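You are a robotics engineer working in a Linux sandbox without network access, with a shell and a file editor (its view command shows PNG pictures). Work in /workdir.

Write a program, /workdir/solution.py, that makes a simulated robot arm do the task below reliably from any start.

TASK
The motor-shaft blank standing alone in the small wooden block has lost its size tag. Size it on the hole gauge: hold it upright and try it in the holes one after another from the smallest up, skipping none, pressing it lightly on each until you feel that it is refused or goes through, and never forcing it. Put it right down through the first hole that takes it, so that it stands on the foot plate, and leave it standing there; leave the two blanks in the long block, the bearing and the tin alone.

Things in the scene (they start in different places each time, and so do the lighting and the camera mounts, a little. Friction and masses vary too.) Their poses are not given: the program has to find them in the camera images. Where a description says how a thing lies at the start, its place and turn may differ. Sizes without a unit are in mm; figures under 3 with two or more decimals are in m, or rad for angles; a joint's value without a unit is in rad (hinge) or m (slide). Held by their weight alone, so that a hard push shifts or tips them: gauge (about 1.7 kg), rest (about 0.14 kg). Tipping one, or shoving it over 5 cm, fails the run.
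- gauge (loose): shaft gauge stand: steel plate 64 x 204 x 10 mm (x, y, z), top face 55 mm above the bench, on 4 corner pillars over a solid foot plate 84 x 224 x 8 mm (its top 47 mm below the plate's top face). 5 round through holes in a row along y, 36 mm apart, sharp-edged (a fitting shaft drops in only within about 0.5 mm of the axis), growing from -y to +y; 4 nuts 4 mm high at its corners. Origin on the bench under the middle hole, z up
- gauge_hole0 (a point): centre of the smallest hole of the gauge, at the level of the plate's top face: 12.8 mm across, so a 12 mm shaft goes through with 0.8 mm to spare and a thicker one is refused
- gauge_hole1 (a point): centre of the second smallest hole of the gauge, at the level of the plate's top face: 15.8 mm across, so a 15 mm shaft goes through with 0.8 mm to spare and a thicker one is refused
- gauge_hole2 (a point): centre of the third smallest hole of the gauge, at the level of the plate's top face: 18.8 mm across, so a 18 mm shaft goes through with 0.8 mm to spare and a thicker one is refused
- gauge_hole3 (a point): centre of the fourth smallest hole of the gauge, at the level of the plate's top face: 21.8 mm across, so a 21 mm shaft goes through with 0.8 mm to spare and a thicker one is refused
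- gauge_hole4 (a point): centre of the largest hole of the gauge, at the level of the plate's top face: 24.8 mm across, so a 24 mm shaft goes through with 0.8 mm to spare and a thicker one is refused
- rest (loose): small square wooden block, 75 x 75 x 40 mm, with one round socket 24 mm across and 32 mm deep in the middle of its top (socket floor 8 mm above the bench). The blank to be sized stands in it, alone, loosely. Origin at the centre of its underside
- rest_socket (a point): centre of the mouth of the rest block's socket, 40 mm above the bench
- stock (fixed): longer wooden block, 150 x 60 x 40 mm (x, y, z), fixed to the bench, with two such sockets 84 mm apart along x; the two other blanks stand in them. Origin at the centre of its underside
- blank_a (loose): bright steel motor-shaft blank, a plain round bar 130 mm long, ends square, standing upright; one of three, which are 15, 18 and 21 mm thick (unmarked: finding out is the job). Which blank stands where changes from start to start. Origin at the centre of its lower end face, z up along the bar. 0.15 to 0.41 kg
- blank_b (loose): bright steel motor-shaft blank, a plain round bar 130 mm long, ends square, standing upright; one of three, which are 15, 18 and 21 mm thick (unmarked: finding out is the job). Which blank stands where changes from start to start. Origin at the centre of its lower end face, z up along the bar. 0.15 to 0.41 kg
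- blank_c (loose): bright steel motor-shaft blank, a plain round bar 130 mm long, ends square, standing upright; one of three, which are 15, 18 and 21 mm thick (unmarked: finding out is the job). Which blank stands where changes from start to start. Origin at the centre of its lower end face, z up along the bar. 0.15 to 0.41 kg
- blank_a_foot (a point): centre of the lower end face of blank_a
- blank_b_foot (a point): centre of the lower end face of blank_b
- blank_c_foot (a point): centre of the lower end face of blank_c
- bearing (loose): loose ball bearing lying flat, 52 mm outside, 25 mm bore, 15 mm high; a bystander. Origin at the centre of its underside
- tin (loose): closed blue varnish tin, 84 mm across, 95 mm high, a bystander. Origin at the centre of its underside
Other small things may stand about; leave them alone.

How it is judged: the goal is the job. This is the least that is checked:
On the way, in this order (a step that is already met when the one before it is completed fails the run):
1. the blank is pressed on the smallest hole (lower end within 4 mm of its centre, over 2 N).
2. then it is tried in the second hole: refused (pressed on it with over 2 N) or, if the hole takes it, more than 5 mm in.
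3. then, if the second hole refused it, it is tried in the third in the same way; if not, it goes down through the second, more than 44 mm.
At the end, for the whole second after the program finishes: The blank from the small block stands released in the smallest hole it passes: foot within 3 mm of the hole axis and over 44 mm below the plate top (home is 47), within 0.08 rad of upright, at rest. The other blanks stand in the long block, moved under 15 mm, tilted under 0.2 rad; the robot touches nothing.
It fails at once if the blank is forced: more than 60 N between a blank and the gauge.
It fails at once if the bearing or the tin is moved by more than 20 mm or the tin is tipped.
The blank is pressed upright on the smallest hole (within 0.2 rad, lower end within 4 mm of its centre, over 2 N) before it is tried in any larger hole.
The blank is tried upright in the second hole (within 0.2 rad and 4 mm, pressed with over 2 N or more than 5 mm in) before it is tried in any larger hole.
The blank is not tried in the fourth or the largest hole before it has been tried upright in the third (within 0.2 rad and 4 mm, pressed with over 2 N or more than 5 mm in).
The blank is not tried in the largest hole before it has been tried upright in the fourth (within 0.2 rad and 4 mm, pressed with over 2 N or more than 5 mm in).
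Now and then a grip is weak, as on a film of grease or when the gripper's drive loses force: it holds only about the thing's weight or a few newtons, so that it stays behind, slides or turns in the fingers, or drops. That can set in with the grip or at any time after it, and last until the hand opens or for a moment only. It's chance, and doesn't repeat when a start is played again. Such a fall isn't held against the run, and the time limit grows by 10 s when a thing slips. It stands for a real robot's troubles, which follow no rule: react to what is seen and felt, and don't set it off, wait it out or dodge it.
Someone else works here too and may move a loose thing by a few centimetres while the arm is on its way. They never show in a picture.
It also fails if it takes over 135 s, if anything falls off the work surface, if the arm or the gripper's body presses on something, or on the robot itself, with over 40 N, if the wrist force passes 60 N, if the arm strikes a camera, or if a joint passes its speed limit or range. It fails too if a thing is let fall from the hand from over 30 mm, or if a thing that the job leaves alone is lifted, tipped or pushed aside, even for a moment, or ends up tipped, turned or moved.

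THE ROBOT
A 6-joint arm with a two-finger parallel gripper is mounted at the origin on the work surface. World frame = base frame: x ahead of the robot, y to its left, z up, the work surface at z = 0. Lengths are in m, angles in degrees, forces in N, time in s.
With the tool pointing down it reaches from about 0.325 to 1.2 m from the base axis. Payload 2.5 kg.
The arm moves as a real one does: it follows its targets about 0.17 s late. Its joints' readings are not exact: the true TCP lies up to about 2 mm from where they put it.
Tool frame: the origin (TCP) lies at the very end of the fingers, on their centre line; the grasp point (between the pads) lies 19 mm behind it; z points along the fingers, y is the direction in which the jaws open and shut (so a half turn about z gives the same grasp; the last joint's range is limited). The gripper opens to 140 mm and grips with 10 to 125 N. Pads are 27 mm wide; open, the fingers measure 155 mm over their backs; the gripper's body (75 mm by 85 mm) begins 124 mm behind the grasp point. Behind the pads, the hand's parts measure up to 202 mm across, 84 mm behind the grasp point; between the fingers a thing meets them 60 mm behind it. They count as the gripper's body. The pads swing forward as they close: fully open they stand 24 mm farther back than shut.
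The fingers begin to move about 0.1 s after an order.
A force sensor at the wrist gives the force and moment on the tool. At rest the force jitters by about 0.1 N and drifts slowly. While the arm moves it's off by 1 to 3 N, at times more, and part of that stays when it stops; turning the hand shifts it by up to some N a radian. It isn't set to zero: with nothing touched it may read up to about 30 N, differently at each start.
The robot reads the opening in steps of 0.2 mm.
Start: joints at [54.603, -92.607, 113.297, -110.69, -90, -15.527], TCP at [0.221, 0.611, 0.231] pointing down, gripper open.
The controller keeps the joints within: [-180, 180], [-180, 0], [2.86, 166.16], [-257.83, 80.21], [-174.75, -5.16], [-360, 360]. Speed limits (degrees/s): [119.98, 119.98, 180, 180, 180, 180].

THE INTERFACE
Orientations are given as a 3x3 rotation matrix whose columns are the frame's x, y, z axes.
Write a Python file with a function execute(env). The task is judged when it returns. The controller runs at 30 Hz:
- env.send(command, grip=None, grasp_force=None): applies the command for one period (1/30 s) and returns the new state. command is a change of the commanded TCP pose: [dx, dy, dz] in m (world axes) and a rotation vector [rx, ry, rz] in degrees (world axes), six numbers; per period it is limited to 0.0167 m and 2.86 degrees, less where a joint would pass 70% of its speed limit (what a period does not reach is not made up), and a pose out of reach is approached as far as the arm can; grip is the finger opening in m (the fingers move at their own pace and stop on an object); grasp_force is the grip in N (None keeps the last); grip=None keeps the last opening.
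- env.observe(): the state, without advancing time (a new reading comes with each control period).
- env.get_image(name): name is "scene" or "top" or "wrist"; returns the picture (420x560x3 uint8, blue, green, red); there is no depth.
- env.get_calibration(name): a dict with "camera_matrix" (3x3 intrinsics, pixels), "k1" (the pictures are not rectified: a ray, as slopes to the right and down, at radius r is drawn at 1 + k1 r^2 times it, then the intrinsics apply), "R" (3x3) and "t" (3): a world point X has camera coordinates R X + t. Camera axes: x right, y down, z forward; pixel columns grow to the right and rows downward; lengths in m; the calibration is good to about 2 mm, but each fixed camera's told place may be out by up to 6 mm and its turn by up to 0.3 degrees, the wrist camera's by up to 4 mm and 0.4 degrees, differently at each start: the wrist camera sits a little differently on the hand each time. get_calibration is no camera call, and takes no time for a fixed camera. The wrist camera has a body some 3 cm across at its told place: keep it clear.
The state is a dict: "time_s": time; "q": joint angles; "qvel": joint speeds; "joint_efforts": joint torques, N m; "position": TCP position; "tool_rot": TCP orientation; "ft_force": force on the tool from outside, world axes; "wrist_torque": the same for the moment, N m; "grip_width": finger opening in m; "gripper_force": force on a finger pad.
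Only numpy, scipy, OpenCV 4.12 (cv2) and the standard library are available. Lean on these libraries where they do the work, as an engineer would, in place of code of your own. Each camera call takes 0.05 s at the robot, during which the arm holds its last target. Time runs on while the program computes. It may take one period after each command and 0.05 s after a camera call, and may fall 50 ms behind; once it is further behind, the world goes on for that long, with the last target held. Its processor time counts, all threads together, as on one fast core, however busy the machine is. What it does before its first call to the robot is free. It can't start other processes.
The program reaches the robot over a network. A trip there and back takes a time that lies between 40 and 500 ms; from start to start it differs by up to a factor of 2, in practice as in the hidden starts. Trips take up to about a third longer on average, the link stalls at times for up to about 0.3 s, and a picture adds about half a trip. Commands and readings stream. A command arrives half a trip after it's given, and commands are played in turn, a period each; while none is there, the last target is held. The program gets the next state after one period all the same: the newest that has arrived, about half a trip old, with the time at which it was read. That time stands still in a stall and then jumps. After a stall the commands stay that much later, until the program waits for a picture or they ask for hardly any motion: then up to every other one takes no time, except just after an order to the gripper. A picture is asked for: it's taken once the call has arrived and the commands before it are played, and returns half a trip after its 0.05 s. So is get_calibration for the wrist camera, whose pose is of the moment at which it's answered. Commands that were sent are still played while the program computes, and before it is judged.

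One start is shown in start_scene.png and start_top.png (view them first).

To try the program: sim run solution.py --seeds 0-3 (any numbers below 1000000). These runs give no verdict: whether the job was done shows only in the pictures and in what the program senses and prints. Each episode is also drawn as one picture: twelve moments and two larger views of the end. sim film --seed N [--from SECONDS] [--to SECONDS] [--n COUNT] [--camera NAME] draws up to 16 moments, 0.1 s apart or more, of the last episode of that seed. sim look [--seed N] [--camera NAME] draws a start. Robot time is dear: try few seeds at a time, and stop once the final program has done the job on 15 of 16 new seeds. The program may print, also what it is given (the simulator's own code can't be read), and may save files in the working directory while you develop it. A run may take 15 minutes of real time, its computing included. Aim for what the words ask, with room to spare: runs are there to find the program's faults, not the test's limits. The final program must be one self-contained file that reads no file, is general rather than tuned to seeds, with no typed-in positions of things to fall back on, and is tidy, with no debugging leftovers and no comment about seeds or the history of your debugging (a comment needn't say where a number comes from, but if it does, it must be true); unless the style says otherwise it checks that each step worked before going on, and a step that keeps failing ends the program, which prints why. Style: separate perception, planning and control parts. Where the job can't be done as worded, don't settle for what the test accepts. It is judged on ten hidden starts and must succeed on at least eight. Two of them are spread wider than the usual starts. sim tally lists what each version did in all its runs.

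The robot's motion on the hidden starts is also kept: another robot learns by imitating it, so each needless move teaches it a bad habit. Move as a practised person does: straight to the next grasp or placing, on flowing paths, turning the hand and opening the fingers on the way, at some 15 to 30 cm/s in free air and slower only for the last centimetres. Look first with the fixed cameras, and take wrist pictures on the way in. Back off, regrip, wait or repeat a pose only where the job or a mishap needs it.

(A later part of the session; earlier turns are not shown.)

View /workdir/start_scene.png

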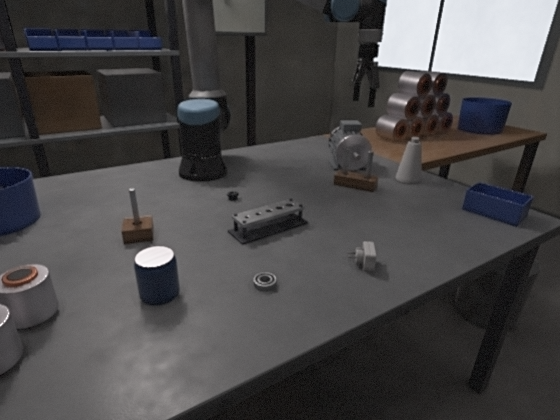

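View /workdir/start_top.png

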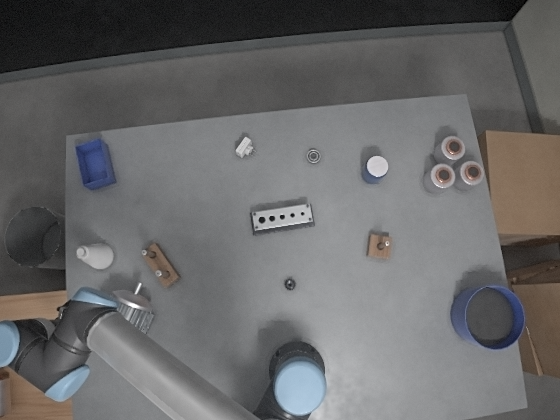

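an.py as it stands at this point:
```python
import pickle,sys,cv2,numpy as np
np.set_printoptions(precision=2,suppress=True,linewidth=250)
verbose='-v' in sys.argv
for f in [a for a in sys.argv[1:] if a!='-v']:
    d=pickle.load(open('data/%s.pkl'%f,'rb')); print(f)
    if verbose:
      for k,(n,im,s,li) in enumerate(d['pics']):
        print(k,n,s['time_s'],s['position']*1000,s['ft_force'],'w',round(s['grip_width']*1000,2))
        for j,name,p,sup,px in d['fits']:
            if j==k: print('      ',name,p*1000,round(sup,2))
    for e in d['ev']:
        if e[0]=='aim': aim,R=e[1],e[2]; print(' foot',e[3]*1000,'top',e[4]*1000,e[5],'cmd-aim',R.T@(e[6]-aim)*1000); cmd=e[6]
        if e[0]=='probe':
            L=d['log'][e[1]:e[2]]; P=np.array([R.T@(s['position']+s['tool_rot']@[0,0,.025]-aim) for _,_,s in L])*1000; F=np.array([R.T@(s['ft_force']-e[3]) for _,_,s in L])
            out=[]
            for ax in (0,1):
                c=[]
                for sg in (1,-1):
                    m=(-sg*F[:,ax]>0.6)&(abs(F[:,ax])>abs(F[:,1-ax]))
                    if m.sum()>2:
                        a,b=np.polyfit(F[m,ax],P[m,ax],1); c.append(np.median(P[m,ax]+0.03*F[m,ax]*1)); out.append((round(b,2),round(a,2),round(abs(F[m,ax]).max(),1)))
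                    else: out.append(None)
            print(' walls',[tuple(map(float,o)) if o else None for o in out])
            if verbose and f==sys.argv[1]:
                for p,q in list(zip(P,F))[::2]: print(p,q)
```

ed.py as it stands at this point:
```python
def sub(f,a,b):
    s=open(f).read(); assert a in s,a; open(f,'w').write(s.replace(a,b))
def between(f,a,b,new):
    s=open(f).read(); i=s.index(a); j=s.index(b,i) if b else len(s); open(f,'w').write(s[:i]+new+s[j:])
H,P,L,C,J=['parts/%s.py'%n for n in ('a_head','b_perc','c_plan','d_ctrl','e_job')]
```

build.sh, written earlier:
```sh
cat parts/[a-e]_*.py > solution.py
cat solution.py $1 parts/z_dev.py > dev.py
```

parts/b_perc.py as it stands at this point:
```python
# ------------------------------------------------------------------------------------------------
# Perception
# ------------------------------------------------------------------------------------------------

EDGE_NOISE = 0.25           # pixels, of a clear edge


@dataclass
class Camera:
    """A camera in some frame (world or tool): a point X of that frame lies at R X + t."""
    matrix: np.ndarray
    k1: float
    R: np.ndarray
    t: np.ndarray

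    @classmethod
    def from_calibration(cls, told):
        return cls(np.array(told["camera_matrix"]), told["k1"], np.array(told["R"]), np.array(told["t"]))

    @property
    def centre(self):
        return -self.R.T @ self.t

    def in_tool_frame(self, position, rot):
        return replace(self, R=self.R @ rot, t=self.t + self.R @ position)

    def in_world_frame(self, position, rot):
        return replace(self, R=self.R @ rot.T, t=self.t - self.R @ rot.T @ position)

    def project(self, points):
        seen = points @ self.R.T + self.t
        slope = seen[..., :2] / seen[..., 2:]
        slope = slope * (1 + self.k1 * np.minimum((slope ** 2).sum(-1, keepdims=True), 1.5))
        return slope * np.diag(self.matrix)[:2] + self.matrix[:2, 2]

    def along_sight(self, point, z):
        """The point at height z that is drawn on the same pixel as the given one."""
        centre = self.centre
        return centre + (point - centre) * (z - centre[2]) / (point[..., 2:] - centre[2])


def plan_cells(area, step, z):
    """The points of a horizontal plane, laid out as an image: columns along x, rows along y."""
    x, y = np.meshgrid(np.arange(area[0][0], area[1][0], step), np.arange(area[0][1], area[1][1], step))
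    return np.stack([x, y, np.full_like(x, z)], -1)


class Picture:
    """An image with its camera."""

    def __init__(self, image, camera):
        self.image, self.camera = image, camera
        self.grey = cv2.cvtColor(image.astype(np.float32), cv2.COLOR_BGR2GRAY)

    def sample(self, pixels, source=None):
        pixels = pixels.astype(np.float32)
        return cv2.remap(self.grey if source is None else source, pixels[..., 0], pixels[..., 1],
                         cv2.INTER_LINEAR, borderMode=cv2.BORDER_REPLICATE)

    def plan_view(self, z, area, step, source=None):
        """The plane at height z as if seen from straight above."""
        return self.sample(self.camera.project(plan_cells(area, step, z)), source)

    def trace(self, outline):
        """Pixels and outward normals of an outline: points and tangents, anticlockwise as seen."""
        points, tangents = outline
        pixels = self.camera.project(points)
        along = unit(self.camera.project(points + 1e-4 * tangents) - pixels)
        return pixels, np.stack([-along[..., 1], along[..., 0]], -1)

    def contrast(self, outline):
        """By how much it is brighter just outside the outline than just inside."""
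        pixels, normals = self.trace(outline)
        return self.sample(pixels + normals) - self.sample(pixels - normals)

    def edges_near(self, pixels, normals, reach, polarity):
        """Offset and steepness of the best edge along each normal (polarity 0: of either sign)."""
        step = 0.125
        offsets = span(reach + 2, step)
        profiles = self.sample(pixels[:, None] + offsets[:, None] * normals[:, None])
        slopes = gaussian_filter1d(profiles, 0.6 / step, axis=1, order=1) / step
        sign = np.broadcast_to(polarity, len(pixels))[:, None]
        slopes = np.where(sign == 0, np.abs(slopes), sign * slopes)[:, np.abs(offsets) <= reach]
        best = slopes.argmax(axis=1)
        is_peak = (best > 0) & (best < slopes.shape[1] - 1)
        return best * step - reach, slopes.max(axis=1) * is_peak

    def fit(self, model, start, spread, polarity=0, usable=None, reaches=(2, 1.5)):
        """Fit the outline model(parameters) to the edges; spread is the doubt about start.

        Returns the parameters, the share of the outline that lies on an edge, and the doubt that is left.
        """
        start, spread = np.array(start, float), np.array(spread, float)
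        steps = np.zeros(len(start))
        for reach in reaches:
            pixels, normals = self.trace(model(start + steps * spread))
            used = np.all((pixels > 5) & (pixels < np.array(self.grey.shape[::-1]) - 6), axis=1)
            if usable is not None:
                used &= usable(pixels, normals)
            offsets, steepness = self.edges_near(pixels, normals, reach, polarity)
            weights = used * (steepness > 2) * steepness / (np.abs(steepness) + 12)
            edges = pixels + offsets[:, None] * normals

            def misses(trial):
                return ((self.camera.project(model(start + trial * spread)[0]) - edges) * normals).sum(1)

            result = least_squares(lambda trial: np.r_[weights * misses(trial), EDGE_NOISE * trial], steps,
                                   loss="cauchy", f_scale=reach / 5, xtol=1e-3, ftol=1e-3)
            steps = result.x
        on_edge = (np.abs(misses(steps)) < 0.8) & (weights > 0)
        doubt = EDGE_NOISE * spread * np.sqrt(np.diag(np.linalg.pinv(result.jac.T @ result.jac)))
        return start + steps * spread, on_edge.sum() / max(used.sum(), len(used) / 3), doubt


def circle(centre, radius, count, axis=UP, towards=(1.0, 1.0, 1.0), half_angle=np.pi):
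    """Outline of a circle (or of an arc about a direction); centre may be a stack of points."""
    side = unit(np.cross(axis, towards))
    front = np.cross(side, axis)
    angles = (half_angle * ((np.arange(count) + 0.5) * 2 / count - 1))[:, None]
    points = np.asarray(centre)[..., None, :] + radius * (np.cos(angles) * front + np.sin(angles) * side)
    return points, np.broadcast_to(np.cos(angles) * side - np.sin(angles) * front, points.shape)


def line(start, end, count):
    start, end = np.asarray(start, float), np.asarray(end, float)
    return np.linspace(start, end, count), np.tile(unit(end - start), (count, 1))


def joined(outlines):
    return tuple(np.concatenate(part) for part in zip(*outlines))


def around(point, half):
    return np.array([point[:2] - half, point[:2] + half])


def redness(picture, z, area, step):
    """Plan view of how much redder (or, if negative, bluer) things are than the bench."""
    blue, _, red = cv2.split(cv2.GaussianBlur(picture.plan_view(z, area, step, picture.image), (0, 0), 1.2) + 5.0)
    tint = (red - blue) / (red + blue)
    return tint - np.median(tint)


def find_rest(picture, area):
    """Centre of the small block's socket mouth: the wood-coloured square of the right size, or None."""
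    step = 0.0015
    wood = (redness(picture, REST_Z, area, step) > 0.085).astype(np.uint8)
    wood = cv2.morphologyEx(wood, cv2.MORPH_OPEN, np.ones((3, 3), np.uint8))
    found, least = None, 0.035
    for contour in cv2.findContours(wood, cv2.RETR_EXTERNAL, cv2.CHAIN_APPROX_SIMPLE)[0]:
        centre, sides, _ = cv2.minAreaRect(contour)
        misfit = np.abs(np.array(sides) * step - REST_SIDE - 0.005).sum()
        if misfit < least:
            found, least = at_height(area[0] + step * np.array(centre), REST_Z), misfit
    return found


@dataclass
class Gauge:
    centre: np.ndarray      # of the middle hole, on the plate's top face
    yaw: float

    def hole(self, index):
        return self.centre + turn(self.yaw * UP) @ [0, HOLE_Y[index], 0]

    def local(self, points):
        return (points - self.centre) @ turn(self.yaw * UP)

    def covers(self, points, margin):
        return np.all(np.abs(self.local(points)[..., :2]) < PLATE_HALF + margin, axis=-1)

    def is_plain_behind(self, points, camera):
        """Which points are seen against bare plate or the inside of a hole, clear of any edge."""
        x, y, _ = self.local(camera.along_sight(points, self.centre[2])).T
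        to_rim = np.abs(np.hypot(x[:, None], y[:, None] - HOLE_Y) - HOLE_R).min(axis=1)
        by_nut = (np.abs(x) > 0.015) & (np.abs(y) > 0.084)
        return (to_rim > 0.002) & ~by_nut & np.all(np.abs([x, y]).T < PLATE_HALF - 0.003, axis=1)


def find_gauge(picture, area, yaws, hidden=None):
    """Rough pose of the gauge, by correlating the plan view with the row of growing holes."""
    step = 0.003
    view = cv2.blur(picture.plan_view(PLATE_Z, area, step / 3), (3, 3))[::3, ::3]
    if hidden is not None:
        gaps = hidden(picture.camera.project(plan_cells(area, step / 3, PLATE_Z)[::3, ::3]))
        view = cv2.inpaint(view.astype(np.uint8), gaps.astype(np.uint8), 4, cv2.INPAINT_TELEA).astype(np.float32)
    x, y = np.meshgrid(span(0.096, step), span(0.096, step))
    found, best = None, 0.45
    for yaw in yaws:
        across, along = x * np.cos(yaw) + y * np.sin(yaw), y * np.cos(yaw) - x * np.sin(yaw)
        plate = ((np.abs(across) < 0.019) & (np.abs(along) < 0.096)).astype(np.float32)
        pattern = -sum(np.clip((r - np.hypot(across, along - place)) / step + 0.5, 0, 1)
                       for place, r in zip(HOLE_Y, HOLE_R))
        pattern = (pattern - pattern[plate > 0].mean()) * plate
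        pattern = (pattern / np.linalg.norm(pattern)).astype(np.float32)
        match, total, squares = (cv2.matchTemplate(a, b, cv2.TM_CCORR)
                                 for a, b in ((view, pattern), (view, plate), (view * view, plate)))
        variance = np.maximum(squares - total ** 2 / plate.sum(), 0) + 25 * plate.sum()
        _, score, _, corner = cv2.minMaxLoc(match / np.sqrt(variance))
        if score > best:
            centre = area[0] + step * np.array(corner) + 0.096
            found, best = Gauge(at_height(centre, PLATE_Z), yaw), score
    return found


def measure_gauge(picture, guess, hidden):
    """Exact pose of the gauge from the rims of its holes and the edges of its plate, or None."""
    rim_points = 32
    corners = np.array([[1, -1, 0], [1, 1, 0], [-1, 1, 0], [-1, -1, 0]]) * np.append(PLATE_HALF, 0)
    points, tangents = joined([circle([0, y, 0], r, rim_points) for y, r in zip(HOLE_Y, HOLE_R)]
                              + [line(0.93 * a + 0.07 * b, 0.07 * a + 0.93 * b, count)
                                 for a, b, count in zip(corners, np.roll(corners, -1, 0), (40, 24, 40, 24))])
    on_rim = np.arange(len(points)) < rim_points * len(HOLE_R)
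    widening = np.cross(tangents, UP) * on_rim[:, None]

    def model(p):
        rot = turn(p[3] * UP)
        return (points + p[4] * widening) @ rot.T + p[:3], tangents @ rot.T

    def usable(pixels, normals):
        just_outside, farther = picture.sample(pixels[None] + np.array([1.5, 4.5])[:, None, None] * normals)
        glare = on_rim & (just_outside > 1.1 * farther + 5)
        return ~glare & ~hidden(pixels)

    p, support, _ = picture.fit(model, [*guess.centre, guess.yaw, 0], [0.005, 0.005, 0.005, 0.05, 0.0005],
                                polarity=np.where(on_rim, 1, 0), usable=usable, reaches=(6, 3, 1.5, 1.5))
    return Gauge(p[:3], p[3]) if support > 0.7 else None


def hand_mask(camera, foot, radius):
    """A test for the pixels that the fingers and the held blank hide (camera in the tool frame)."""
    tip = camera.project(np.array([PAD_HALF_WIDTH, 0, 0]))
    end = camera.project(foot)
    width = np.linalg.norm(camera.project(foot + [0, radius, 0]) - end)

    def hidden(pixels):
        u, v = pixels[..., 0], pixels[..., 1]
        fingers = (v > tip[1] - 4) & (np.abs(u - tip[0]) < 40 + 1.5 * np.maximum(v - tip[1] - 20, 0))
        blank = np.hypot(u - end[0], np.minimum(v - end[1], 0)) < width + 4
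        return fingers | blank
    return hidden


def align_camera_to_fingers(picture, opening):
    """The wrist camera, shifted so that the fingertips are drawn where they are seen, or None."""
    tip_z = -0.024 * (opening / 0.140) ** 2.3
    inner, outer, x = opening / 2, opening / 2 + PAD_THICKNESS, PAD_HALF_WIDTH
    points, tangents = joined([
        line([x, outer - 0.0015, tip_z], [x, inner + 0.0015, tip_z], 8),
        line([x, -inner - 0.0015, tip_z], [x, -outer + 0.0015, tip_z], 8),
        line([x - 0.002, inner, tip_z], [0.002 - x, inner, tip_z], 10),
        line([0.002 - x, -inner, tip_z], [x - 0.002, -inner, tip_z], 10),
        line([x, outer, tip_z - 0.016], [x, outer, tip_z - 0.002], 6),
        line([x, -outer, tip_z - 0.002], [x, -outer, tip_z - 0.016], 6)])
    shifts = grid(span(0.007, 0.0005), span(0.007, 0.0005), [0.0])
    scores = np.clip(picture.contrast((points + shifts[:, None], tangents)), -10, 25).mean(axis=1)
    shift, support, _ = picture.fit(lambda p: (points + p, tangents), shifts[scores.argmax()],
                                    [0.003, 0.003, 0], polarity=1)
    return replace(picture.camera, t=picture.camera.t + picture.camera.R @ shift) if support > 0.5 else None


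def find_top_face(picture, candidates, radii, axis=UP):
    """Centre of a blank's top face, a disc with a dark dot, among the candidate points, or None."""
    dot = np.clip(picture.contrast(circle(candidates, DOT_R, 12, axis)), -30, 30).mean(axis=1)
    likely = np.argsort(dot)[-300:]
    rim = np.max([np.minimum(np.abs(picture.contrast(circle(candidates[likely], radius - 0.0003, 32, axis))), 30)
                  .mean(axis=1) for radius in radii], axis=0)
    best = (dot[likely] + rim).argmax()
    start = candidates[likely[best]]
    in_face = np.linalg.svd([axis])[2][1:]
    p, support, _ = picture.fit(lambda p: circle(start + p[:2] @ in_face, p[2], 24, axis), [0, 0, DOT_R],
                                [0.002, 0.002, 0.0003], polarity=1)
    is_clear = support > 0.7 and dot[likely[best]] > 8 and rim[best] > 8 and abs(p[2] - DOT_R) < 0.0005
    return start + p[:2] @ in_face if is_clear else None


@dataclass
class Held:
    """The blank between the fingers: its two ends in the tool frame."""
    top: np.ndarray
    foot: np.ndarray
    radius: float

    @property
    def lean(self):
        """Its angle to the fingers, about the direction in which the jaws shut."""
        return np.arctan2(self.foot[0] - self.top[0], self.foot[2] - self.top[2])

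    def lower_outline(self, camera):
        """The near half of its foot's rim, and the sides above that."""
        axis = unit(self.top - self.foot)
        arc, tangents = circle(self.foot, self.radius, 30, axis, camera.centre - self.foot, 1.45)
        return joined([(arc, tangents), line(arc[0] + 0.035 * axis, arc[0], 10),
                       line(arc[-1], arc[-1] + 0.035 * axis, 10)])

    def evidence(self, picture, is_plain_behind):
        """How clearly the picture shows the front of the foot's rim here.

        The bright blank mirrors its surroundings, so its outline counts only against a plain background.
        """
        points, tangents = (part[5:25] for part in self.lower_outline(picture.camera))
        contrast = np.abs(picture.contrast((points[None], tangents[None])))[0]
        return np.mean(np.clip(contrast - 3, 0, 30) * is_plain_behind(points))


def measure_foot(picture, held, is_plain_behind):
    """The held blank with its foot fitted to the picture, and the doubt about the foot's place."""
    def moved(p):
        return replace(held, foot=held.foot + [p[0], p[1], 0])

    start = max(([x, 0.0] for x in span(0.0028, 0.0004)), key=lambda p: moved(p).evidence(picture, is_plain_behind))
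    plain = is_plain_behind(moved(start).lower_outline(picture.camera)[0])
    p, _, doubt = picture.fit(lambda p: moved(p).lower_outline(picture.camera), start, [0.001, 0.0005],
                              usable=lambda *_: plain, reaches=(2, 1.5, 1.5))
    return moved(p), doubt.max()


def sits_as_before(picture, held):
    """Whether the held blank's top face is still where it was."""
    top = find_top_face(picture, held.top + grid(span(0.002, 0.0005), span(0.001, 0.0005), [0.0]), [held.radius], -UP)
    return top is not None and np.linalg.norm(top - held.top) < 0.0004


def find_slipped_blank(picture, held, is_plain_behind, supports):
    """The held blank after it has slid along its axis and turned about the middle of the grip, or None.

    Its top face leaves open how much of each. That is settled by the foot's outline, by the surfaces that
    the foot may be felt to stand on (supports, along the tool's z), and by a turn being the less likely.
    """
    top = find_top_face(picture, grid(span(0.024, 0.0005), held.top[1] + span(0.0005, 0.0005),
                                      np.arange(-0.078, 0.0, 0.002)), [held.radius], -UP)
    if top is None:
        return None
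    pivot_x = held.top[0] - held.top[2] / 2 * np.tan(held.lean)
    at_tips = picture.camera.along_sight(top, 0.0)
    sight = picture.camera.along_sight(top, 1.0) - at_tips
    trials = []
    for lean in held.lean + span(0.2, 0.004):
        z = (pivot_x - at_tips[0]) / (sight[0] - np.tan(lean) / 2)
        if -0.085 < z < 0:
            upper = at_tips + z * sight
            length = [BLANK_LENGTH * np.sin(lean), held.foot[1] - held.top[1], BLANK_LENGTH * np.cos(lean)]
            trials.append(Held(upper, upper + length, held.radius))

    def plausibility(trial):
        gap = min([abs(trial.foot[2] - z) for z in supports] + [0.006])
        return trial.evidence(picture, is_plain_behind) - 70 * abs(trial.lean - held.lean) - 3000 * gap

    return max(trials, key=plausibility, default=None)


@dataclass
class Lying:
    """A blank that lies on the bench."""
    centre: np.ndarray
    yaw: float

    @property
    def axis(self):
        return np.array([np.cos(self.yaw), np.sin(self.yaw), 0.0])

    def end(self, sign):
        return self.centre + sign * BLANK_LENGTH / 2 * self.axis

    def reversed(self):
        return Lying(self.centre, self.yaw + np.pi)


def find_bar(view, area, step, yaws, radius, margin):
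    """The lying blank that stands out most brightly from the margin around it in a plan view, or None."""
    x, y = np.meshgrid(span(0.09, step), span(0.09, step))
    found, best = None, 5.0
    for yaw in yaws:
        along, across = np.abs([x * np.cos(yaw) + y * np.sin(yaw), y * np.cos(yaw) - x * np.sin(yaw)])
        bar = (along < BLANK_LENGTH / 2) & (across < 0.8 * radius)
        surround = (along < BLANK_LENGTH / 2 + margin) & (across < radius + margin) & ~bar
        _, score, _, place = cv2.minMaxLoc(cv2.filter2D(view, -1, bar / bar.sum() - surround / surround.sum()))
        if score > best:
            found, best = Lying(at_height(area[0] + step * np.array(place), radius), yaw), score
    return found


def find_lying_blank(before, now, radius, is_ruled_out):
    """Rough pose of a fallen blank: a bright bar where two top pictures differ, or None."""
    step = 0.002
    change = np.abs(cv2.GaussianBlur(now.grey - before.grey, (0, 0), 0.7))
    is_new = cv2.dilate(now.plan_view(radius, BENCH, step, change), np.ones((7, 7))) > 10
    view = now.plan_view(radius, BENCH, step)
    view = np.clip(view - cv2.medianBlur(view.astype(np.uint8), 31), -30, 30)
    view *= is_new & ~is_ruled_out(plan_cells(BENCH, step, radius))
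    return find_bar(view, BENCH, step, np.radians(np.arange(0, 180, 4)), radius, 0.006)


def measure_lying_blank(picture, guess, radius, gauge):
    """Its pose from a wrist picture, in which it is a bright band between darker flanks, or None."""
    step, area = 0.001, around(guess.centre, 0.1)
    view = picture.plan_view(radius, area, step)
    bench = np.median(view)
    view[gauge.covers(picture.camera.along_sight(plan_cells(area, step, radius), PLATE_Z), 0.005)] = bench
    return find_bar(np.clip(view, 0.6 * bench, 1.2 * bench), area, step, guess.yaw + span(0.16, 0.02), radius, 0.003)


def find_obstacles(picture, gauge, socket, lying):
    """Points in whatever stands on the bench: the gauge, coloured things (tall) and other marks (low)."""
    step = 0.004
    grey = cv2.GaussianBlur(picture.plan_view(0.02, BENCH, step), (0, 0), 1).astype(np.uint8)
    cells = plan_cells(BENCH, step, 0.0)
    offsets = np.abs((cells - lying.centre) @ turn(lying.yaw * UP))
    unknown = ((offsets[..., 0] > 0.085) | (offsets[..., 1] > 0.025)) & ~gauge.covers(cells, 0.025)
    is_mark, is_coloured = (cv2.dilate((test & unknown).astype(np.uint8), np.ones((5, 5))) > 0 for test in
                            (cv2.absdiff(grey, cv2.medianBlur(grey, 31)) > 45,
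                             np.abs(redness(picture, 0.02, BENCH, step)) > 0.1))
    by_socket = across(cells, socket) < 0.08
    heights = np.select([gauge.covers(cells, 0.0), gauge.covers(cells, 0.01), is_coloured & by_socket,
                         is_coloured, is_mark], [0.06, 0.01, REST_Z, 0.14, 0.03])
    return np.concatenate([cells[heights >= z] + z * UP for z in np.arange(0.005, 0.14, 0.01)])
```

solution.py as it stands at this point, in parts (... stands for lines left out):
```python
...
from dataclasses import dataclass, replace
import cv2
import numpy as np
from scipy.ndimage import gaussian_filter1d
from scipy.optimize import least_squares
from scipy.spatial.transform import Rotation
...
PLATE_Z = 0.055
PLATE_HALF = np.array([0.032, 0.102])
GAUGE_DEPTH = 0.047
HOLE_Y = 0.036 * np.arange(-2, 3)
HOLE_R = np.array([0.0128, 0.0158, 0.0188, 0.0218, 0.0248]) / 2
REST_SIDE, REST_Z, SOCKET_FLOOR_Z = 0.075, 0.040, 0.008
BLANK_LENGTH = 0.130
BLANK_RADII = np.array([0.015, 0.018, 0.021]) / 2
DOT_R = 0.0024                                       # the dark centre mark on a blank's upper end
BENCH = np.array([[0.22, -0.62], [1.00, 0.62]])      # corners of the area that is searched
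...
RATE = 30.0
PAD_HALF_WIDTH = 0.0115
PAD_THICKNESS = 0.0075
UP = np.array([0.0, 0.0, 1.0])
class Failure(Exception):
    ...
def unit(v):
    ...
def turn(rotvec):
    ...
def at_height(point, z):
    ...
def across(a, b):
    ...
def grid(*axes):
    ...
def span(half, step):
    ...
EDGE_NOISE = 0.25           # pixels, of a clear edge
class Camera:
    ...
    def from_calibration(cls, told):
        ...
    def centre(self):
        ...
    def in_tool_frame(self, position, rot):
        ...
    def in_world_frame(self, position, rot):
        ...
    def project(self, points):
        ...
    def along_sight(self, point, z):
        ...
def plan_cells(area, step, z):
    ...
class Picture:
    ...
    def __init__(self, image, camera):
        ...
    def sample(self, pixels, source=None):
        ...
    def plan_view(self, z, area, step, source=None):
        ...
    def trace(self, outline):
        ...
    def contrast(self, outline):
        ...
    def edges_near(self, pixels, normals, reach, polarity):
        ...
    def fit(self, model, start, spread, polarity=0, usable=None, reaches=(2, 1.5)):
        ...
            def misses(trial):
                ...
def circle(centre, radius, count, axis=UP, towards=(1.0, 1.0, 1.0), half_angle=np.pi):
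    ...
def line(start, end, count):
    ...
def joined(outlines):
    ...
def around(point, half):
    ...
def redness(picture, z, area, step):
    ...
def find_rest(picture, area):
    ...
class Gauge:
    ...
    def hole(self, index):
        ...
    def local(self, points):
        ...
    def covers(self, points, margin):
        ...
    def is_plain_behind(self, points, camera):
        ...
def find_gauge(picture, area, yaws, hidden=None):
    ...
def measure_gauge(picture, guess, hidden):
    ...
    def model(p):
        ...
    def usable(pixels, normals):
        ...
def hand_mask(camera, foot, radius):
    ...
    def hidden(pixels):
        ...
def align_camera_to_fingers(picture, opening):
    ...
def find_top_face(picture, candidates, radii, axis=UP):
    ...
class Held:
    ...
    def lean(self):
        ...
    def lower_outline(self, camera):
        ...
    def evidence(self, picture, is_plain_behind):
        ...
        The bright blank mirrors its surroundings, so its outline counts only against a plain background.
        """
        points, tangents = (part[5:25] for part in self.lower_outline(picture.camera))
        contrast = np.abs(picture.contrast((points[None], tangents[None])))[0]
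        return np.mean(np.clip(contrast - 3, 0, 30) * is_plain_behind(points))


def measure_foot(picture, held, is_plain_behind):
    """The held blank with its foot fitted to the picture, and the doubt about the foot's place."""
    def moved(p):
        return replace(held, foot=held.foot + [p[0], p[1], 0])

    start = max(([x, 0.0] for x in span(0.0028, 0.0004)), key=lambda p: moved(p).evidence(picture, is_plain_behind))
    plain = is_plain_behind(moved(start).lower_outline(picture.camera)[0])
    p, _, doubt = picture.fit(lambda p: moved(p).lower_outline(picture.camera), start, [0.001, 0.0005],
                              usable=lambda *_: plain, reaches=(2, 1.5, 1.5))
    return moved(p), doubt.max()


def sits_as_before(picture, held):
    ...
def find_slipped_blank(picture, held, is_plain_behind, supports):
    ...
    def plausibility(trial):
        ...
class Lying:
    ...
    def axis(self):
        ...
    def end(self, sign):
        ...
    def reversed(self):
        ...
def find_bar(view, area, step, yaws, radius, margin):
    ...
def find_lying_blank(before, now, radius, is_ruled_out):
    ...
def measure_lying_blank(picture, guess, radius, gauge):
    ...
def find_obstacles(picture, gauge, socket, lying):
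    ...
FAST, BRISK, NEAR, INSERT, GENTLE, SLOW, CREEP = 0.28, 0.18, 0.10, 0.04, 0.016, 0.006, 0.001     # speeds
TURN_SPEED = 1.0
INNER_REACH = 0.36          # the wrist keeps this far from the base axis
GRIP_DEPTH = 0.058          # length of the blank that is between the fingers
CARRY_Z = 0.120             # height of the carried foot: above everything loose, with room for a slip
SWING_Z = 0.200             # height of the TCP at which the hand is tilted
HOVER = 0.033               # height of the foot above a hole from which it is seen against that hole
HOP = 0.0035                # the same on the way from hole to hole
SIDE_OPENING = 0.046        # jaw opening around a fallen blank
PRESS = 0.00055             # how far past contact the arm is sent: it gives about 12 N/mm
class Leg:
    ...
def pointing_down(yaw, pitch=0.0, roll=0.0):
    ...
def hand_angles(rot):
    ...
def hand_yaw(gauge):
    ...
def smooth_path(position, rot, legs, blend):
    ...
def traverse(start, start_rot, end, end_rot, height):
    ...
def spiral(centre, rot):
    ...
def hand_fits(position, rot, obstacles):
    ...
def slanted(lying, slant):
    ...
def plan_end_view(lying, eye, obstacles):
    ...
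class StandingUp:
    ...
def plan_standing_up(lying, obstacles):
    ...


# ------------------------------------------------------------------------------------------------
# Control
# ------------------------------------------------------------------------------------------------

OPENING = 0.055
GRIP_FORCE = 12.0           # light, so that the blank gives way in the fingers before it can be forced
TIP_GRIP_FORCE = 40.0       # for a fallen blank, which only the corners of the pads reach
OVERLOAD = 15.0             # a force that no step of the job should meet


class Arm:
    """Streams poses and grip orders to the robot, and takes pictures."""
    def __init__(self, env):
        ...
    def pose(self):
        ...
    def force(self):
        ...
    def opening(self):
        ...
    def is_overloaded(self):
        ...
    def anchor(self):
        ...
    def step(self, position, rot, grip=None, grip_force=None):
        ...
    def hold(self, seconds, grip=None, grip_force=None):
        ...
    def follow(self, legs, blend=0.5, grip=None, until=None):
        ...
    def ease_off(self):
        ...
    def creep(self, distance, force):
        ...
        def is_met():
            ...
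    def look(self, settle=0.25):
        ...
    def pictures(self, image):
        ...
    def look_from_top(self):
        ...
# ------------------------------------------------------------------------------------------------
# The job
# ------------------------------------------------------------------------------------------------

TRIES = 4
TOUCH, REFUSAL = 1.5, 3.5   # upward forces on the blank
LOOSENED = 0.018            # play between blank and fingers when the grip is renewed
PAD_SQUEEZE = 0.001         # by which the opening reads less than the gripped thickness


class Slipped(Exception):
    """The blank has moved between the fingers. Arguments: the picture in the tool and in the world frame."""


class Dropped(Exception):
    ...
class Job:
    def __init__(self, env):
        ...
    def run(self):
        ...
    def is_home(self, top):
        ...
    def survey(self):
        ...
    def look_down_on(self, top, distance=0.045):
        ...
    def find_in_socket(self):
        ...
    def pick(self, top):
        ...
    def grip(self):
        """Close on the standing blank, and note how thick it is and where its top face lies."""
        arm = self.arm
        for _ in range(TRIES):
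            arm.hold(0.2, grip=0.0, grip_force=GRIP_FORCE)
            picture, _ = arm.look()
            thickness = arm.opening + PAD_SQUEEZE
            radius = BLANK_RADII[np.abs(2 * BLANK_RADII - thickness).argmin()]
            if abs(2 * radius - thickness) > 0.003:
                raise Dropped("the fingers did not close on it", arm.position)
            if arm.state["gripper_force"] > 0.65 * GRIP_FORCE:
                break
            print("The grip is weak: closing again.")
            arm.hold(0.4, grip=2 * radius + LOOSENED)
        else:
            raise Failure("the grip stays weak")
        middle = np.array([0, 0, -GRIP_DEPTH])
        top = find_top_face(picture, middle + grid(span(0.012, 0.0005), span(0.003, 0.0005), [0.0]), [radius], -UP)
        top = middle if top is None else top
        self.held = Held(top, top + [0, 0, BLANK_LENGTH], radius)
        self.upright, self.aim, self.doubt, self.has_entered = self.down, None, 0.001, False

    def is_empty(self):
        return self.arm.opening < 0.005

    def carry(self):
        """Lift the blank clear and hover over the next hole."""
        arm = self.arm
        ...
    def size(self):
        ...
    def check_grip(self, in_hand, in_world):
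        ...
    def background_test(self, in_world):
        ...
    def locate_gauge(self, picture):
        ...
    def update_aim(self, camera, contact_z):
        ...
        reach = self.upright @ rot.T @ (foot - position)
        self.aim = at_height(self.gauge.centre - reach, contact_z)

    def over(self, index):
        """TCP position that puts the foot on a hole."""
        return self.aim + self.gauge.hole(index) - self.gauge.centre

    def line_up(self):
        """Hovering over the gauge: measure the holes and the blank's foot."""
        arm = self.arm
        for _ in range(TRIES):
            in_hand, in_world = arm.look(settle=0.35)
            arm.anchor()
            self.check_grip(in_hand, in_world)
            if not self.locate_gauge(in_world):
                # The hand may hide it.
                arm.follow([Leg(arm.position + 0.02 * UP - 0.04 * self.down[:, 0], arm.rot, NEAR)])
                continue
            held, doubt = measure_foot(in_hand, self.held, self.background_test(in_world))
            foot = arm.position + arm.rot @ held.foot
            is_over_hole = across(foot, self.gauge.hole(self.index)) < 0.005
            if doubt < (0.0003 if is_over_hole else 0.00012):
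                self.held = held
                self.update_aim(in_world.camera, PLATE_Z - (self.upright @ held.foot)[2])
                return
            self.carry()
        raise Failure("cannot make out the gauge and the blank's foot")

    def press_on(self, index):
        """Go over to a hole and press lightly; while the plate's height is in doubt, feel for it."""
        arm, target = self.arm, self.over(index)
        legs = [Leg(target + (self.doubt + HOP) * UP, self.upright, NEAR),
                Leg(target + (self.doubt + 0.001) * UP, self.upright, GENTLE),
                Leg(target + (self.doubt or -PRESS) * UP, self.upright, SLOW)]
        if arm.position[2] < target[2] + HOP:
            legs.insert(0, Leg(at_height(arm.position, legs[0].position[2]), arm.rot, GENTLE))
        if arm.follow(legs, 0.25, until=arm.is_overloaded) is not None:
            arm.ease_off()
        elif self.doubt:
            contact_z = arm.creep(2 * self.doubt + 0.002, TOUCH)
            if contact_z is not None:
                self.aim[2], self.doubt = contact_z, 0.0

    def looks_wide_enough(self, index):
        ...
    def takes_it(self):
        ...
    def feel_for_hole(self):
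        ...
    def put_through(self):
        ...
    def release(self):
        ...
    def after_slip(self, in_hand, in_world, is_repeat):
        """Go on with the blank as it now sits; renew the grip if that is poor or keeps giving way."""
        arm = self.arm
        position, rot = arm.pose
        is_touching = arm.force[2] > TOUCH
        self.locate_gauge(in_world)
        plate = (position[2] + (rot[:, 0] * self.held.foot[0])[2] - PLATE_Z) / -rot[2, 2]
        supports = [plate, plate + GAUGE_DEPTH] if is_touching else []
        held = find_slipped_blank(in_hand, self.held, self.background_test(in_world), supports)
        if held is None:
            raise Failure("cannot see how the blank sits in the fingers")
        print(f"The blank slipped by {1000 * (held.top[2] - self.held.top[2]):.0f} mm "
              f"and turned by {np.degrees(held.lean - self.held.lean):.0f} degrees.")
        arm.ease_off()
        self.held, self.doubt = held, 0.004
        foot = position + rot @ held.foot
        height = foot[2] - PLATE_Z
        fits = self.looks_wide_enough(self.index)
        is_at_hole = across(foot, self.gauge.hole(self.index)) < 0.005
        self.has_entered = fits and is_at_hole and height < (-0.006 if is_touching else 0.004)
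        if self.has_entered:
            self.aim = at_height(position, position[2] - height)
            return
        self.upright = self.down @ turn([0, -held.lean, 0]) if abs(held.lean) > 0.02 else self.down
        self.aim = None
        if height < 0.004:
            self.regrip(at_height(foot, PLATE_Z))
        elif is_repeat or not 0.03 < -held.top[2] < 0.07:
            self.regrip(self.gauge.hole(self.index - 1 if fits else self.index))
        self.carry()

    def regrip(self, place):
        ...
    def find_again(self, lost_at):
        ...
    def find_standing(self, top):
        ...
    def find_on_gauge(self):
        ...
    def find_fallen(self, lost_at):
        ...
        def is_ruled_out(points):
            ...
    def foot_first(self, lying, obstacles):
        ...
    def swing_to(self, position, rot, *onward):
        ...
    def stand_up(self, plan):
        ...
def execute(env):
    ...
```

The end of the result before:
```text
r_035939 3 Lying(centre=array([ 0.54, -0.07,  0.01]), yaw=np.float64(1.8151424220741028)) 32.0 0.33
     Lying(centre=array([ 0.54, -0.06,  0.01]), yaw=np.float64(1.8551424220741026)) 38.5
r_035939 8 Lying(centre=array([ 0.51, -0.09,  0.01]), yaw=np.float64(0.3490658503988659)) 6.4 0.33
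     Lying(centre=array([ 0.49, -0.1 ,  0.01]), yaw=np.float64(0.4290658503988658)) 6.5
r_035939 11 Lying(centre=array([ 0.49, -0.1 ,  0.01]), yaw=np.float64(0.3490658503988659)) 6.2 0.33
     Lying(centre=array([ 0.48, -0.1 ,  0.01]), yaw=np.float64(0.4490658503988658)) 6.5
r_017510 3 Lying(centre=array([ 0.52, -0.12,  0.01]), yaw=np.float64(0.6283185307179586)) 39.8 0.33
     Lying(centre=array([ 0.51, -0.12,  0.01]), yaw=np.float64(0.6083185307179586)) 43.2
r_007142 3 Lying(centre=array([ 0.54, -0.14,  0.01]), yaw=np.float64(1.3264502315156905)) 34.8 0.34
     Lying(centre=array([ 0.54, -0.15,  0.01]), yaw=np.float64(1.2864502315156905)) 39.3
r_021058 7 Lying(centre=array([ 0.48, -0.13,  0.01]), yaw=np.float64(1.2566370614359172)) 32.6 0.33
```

```bash
cd /workdir; sed -i 's/found, best = None, 5.0/found, best = None, 14.0/' parts/b_perc.py; sh build.sh parts/y_fault.py; printf 'descend 0.5 3\ncarry 0.5 12\ndescend 0.5 3\n' > faults.txt; for s in 17 18 4; do sim run dev.py --seeds $s | grep -v '^1 run'; done;  python3 an.py -v r_030217 | cut -c1-130
```

```text
seed 17: ran (25.11 s, 0.81 s of it while the program computed)
  peaks (forces smoothed over 0.04 s; joint_speed as a share of its limit): {'wrist_N': 49.95, 'joint_speed': 0.4}
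  printed:
    FAULT descend 0.5 3
    fault at 12.5333
    The blank slipped by 5 mm and turned by -1 degrees.
    Hole 1: 5.4 N, 0.6 mm off its centre.
    Hole 2: -0.0 N, 0.2 mm off its centre.
    Done: the blank stands in the 15.8 mm hole.
    r_016940
seed 17 drawn, picture: /workdir/pics/film_34_17.png
seed 18: ran (21.21 s, 1.34 s of it while the program computed)
  peaks (forces smoothed over 0.04 s; joint_speed as a share of its limit): {'wrist_N': 4.02, 'joint_speed': 0.36}; upsets: ['gauge was moved 35 mm at 10.3 s']
  printed:
    FAULT carry 0.5 12
    fault at 9.2333
    Lost the blank: it slid out of the fingers.
    Stopped: neither end of the fallen blank can be seen.
    r_007142
seed 18 drawn, picture: /workdir/pics/film_35_18.png
seed 4: ran (24.29 s, 1.12 s of it while the program computed)
  peaks (forces smoothed over 0.04 s; joint_speed as a share of its limit): {'wrist_N': 43.43, 'joint_speed': 0.4}
  printed:
    FAULT descend 0.5 3
    fault at 13.375
    The blank slipped by 6 mm and turned by 0 degrees.
    Stopped: cannot make out the gauge and the blank's foot.
    r_030217
seed 4 drawn, picture: /workdir/pics/film_36_4.png
r_030217
0 top 0.8 [220.93 611.31 231.22] [-8.8  -0.79 -2.61] w 139.92
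1 wrist 6.1 [ 372.06 -276.23  183.09] [-8.53  0.88 -2.68] w 54.96
       align_camera_to_fingers [ 2.81 -0.14  0.    0.09  0.08] 0.79
       find_top_face [ 0.53 -0.23  2.47  0.08  0.08] 1.0
2 wrist 8.3417 [ 388.57 -284.42   80.25] [-9.18  3.15  3.96] w 20.61
       find_top_face [ 0.26 -0.08  2.49  0.05  0.05] 1.0
3 wrist 11.7167 [478.94  29.   159.59] [-8.52  0.79 -6.56] w 20.61
       find_top_face [-0.02 -0.03  2.5   0.05  0.06] 1.0
       measure_gauge [ 505.58   98.67   50.78 5995.88   -0.1     0.05    0.06] 0.88
       measure_foot [-1.57 -0.11  0.13  0.09] 1.0
4 wrist 13.2167 [484.73  30.07 160.04] [-8.6   0.69 -6.55] w 20.61
       find_top_face [-0.01 -0.04  2.5   0.05  0.06] 1.0
       measure_gauge [ 505.52   98.64   50.71 5994.95   -0.12    0.05    0.06] 0.89
       measure_foot [-1.24 -0.28  0.13  0.09] 1.0
5 wrist 15.4917 [486.8   29.01 147.13] [-8.55  0.84 -6.55] w 20.38
       find_top_face [ 0.07 -0.63  2.44  0.06  0.06] 1.0
       measure_gauge [ 505.28   98.55   51.14 5994.78   -0.13    0.06    0.06] 0.91
       find_top_face [-0.05 -0.05  2.55  0.06  0.06] 1.0
6 wrist 17.2417 [485.05  29.42 165.98] [-8.57  0.71 -6.52] w 20.38
       find_top_face [0.02 0.01 2.52 0.06 0.06] 1.0
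       measure_gauge [ 505.39   98.65   50.53 5995.11   -0.11    0.05    0.06] 0.89
       measure_foot [ 0.99 -1.19  0.56  0.26] 0.33
7 wrist 18.825 [485.19  29.47 166.09] [-8.52  0.6  -6.66] w 20.38
       find_top_face [-0.01  0.    2.52  0.06  0.06] 1.0
       measure_gauge [ 505.48   98.67   50.57 5995.06   -0.12    0.06    0.06] 0.89
       measure_foot [ 1.71 -1.26  0.34  0.24] 0.44
8 wrist 20.375 [485.26  29.54 166.04] [-8.57  0.6  -6.64] w 20.38
       find_top_face [0.   0.01 2.51 0.06 0.06] 1.0
       measure_gauge [ 505.49   98.68   50.76 5994.79   -0.13    0.05    0.06] 0.88
       measure_foot [ 0.94 -1.25  0.41  0.23] 0.42
9 wrist 22.0167 [485.29  29.53 166.05] [-8.47  0.82 -6.53] w 20.38
       find_top_face [0.02 0.02 2.52 0.06 0.06] 1.0
       measure_gauge [ 505.49   98.71   50.59 5994.9    -0.12    0.05    0.06] 0.88
       measure_foot [ 0.51 -1.13  0.37  0.21] 0.37
```

```bash
cd /workdir; python3 -c "
import pickle,cv2,numpy as np
np.set_printoptions(precision=2,suppress=True,linewidth=200)
e=pickle.load(open('data/r_030217.pkl','rb'))
for c,g,s in e['log'][::2]:
  if 13.6<s['time_s']<15.4: print(round(s['time_s'],2),s['position']*1000,s['ft_force'],round(s['gripper_force'],1))
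d=pickle.load(open('data/r_007142.pkl','rb'))
cv2.imwrite('v.png',np.hstack([d['pics'][-1][1]]+[cv2.resize(e['pics'][k][1][180:320,220:340],(360,420),interpolation=cv2.INTER_CUBIC) for k in (4,5,6)]))"
```

View /workdir/v.png

```text
13.67 [484.74  30.08 160.04] [-8.59  0.65 -6.43] 12.9
13.81 [484.75  30.05 159.8 ] [-8.55  0.57 -6.37] 12.9
13.87 [484.9   30.   159.17] [-8.59  0.67 -6.23] 12.9
13.93 [485.32  29.84 157.22] [-8.68  0.73 -1.9 ] 0.0
14.0 [485.83  29.61 153.54] [-7.02  1.46 -3.79] 12.6
14.03 [485.8   29.59 151.77] [-9.18  0.88 -6.28] 12.6
14.09 [486.18  29.41 147.17] [-8.84  1.64 26.34] 15.4
14.21 [489.1   28.35 140.93] [-9.38  0.75 32.79] 17.9
14.28 [489.63  28.13 137.52] [-9.73  0.75 35.02] 19.4
14.31 [489.78  28.08 136.23] [-9.65  1.25 35.99] 19.9
14.38 [490.06  27.96 134.46] [-9.65  1.01 38.43] 20.8
14.44 [490.25  27.9  133.36] [-9.33  0.7  39.64] 21.3
14.53 [490.39  27.87 132.54] [-9.46  0.97 40.38] 21.6
14.59 [490.45  27.83 132.24] [-9.64  0.96 40.5 ] 21.8
14.65 [490.47  27.81 132.26] [-9.24  0.94 37.83] 21.8
14.72 [489.94  27.98 132.57] [-5.68  0.2  19.02] 20.2
14.81 [488.08  28.61 133.18] [-8.54  0.07 -5.13] 18.0
14.88 [486.94  28.94 134.35] [-8.37  0.84 -7.59] 17.9
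```

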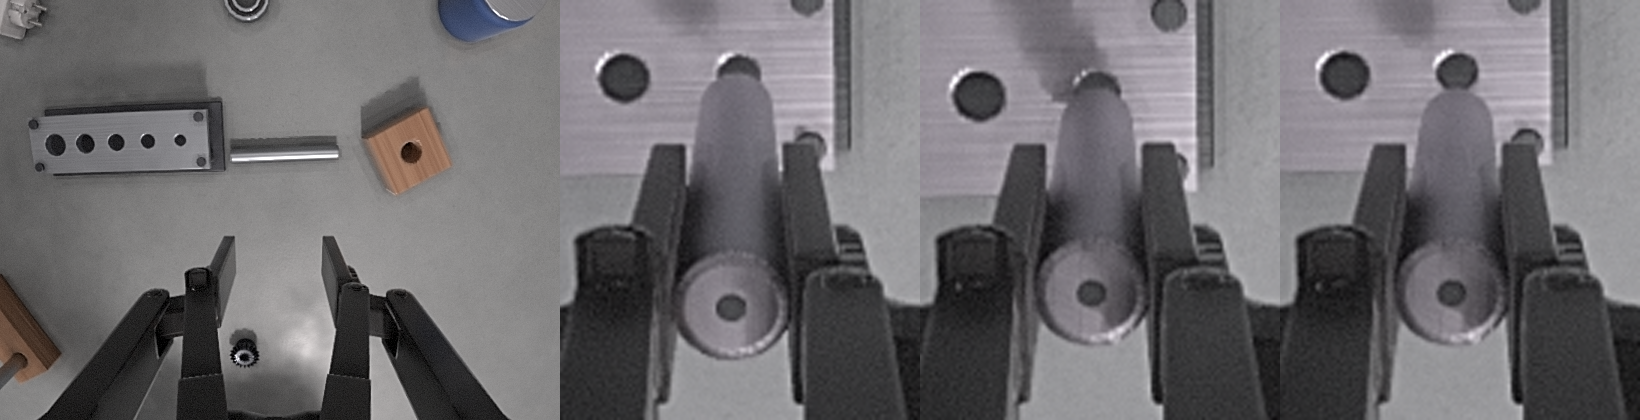

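```bash
cd /workdir; python3 - <<'E'
from ed import *
sub(P,'''def measure_foot(picture, held, is_plain_behind):
    """The held blank with its foot fitted to the picture, and the doubt about the foot's place."""''','''def measure_foot(picture, held, reach, is_plain_behind):
    """The held blank with its foot, sought within reach, fitted to the picture; and the doubt about it."""''')
sub(P,'''    start = max(([x, 0.0] for x in span(0.0028, 0.0004)), key=lambda p: moved(p).evidence(picture, is_plain_behind))
''','''    start = max(([x, 0.0] for x in span(reach, 0.0004)),
                key=lambda p: moved(p).evidence(picture, is_plain_behind) - 200 * abs(p[0]))
''')
between(J,'    def line_up','    def press_on','''    def line_up(self):
        """Hovering over the gauge: measure the holes and the blank's foot, which shows best against a hole."""
        arm = self.arm
        for reach in (0.0028, 0.006, 0.012, 0.012):
            in_hand, in_world = arm.look(settle=0.35)
            arm.anchor()
            self.check_grip(in_hand, in_world)
            if not self.locate_gauge(in_world):
                # Back away, as the hand may be hiding it.
                arm.follow([Leg(arm.position + 0.02 * UP - 0.04 * self.down[:, 0], arm.rot, NEAR)])
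                continue
            held, doubt = measure_foot(in_hand, self.held, reach, self.background_test(in_world))
            is_over_hole = across(arm.position + arm.rot @ held.foot, self.gauge.hole(self.index)) < 0.005
            if doubt < (0.0003 if is_over_hole else 0.00012):
                self.note_hold(held)
                self.update_aim(in_world.camera, PLATE_Z - (self.upright @ held.foot)[2])
                return
            if doubt < 0.0003 and reach > 0.003:
                self.note_hold(held)
            self.carry()
        raise Failure("cannot make out the gauge and the blank's foot")

''')
sub(J,'    def is_empty(self):','''    def note_hold(self, held):
        self.held = held
        self.upright = self.down @ turn([0, -held.lean, 0]) if abs(held.lean) > 0.025 else self.down

    def is_empty(self):''')
sub(J,'''        self.held = Held(top, top + [0, 0, BLANK_LENGTH], radius)
        self.upright, self.aim, self.doubt, self.has_entered = self.down, None, 0.001, False''','''        self.note_hold(Held(top, top + [0, 0, BLANK_LENGTH], radius))
        self.aim, self.doubt, self.has_entered = None, 0.001, False''')
sub(J,'''        self.upright = self.down @ turn([0, -held.lean, 0]) if abs(held.lean) > 0.02 else self.down
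''','''        self.note_hold(held)
''')
sub(C,'GRIP_FORCE = 12.0 ','GRIP_FORCE = 10.0 ')
sub(J,'PAD_SQUEEZE = 0.001  ','PAD_SQUEEZE = 0.0005 ')
E
sh build.sh parts/y_fault.py; printf 'descend 0.5 3\ninsert 0.3 999\narrive 0.3 999\n' > faults.txt; for s in 4 19 20; do sim run dev.py --seeds $s | grep -v '^1 run'; done;  python3 an.py -v r_030217 | cut -c1-130
```

```text
seed 4: ran (39.12 s, 1.01 s of it while the program computed)
  peaks (forces smoothed over 0.04 s; joint_speed as a share of its limit): {'wrist_N': 37.3, 'joint_speed': 0.4}
  printed:
    FAULT descend 0.5 3
    fault at 13.3833
    The blank slipped by 6 mm and turned by 0 degrees.
    Hole 1: 7.0 N, 0.7 mm off its centre.
    Hole 2: 5.9 N, 0.2 mm off its centre.
    Hole 3: 4.9 N, 0.1 mm off its centre.
    Hole 4: 0.1 N, 0.2 mm off its centre.
    Done: the blank stands in the 21.8 mm hole.
    r_030217
seed 4 drawn, picture: /workdir/pics/film_37_4.png
seed 19: ran (24.5 s, 0.57 s of it while the program computed)
  peaks (forces smoothed over 0.04 s; joint_speed as a share of its limit): {'wrist_N': 5.34, 'joint_speed': 0.38}
  printed:
    FAULT insert 0.3 999
    Hole 1: 7.6 N, 0.7 mm off its centre.
    Hole 2: 6.2 N, 0.4 mm off its centre.
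    Hole 3: -0.2 N, 0.2 mm off its centre.
    fault at 19.3917
    Done: the blank stands in the 18.8 mm hole.
    r_003512
seed 19 drawn, picture: /workdir/pics/film_38_19.png
seed 20: ran (31.1 s, 1.63 s of it while the program computed)
  peaks (forces smoothed over 0.04 s; joint_speed as a share of its limit): {'wrist_N': 8.18, 'joint_speed': 0.58}; upsets: ['gauge was moved 26 mm at 3.7 s']
  printed:
    FAULT arrive 0.3 999
    fault at 10.5917
    The blank slipped by 7 mm and turned by 0 degrees.
    The blank slipped by 11 mm and turned by 6 degrees.
    Lost the blank: the fingers did not close on it.
    Stopped: the fallen blank lies where the hand has no room to stand it up.
    r_015854
seed 20 drawn, picture: /workdir/pics/film_39_20.png
r_030217
0 top 0.8 [220.93 611.31 231.22] [-8.8  -0.79 -2.61] w 139.92
1 wrist 6.1 [ 372.06 -276.23  183.09] [-8.53  0.88 -2.68] w 54.96
       align_camera_to_fingers [ 2.81 -0.14  0.    0.09  0.08] 0.79
       find_top_face [ 0.53 -0.23  2.47  0.08  0.08] 1.0
2 wrist 8.3417 [ 388.57 -284.41   80.24] [-9.18  3.17  3.88] w 20.61
       find_top_face [ 0.26 -0.08  2.49  0.05  0.05] 1.0
3 wrist 11.7167 [478.94  29.   159.59] [-8.53  0.78 -6.56] w 20.61
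       find_top_face [-0.02 -0.03  2.49  0.05  0.06] 1.0
       measure_gauge [ 505.58   98.66   50.8  5995.87   -0.1     0.05    0.06] 0.89
       measure_foot [-1.58 -0.1   0.13  0.09] 1.0
4 wrist 13.2167 [484.73  30.07 160.04] [-8.6   0.69 -6.55] w 20.61
       find_top_face [-0.   -0.04  2.5   0.05  0.06] 1.0
       measure_gauge [ 505.53   98.63   50.72 5994.94   -0.11    0.05    0.06] 0.89
       measure_foot [-1.26 -0.29  0.13  0.1 ] 1.0
5 wrist 15.5 [486.8   28.96 147.28] [-8.57  0.79 -6.57] w 20.38
       find_top_face [-0.45 -0.32  2.47  0.06  0.06] 1.0
       measure_gauge [ 505.25   98.49   51.22 5994.92   -0.14    0.05    0.06] 0.92
       find_top_face [-0.03 -0.12  2.55  0.06  0.07] 1.0
6 wrist 17.2417 [484.65  29.47 165.49] [-8.54  0.69 -6.54] w 20.38
       find_top_face [0.02 0.01 2.56 0.06 0.06] 0.96
       measure_gauge [ 505.41   98.6    50.56 5994.84   -0.13    0.06    0.06] 0.9
       measure_foot [ 0.53 -1.01  0.42  0.22] 0.32
7 wrist 18.8167 [484.83  29.55 165.53] [-8.6   0.7  -6.51] w 20.38
       find_top_face [0.02 0.01 2.57 0.06 0.06] 1.0
       measure_gauge [ 505.46   98.67   50.45 5995.49   -0.13    0.05    0.06] 0.92
       measure_foot [-6.45  0.14  0.15  0.08] 0.95
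8 wrist 20.4 [487.24  28.99 165.69] [-8.55  0.78 -6.63] w 20.38
       find_top_face [-0.01  0.    2.54  0.06  0.06] 1.0
       measure_gauge [ 505.68   98.48   50.46 5995.32   -0.15    0.05    0.07] 0.89
       measure_foot [ 0.31 -0.01  0.2   0.09] 0.93
9 wrist 27.0167 [488.77  28.35 132.36] [-9.86  1.09  0.41] w 20.38
       find_top_face [-0.02 -0.05  2.54  0.06  0.06] 1.0
       measure_gauge [ 505.46   98.33   50.53 5995.89   -0.13    0.05    0.07] 0.88
10 wrist 29.1167 [498.65  62.72 132.36] [-9.71  0.64 -0.71] w 20.38
       find_top_face [-0.01 -0.06  2.53  0.06  0.06] 1.0
       measure_gauge [ 505.63   98.39   50.28 5995.63   -0.08    0.06    0.05] 0.9
11 wrist 31.2083 [509.05  97.33 132.33] [-9.55  0.65 -1.7 ] w 20.38
       find_top_face [-0.02 -0.04  2.53  0.06  0.06] 1.0
       measure_gauge [ 505.79   98.39   49.87 5996.03    0.02    0.06    0.05] 0.9
12 wrist 33.3583 [519.17 131.85 131.97] [-8.55  0.63 -6.52] w 20.38
       find_top_face [-0.02  0.    2.54  0.06  0.06] 1.0
       measure_gauge [ 505.99   98.34   49.86 5997.5     0.09    0.07    0.05] 0.94
13 wrist 37.6417 [519.51 131.82 178.37] [-8.44  0.82 -2.85] w 54.96
       find_top_face [ 0.17 -0.55  2.45  0.08  0.09] 1.0
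```

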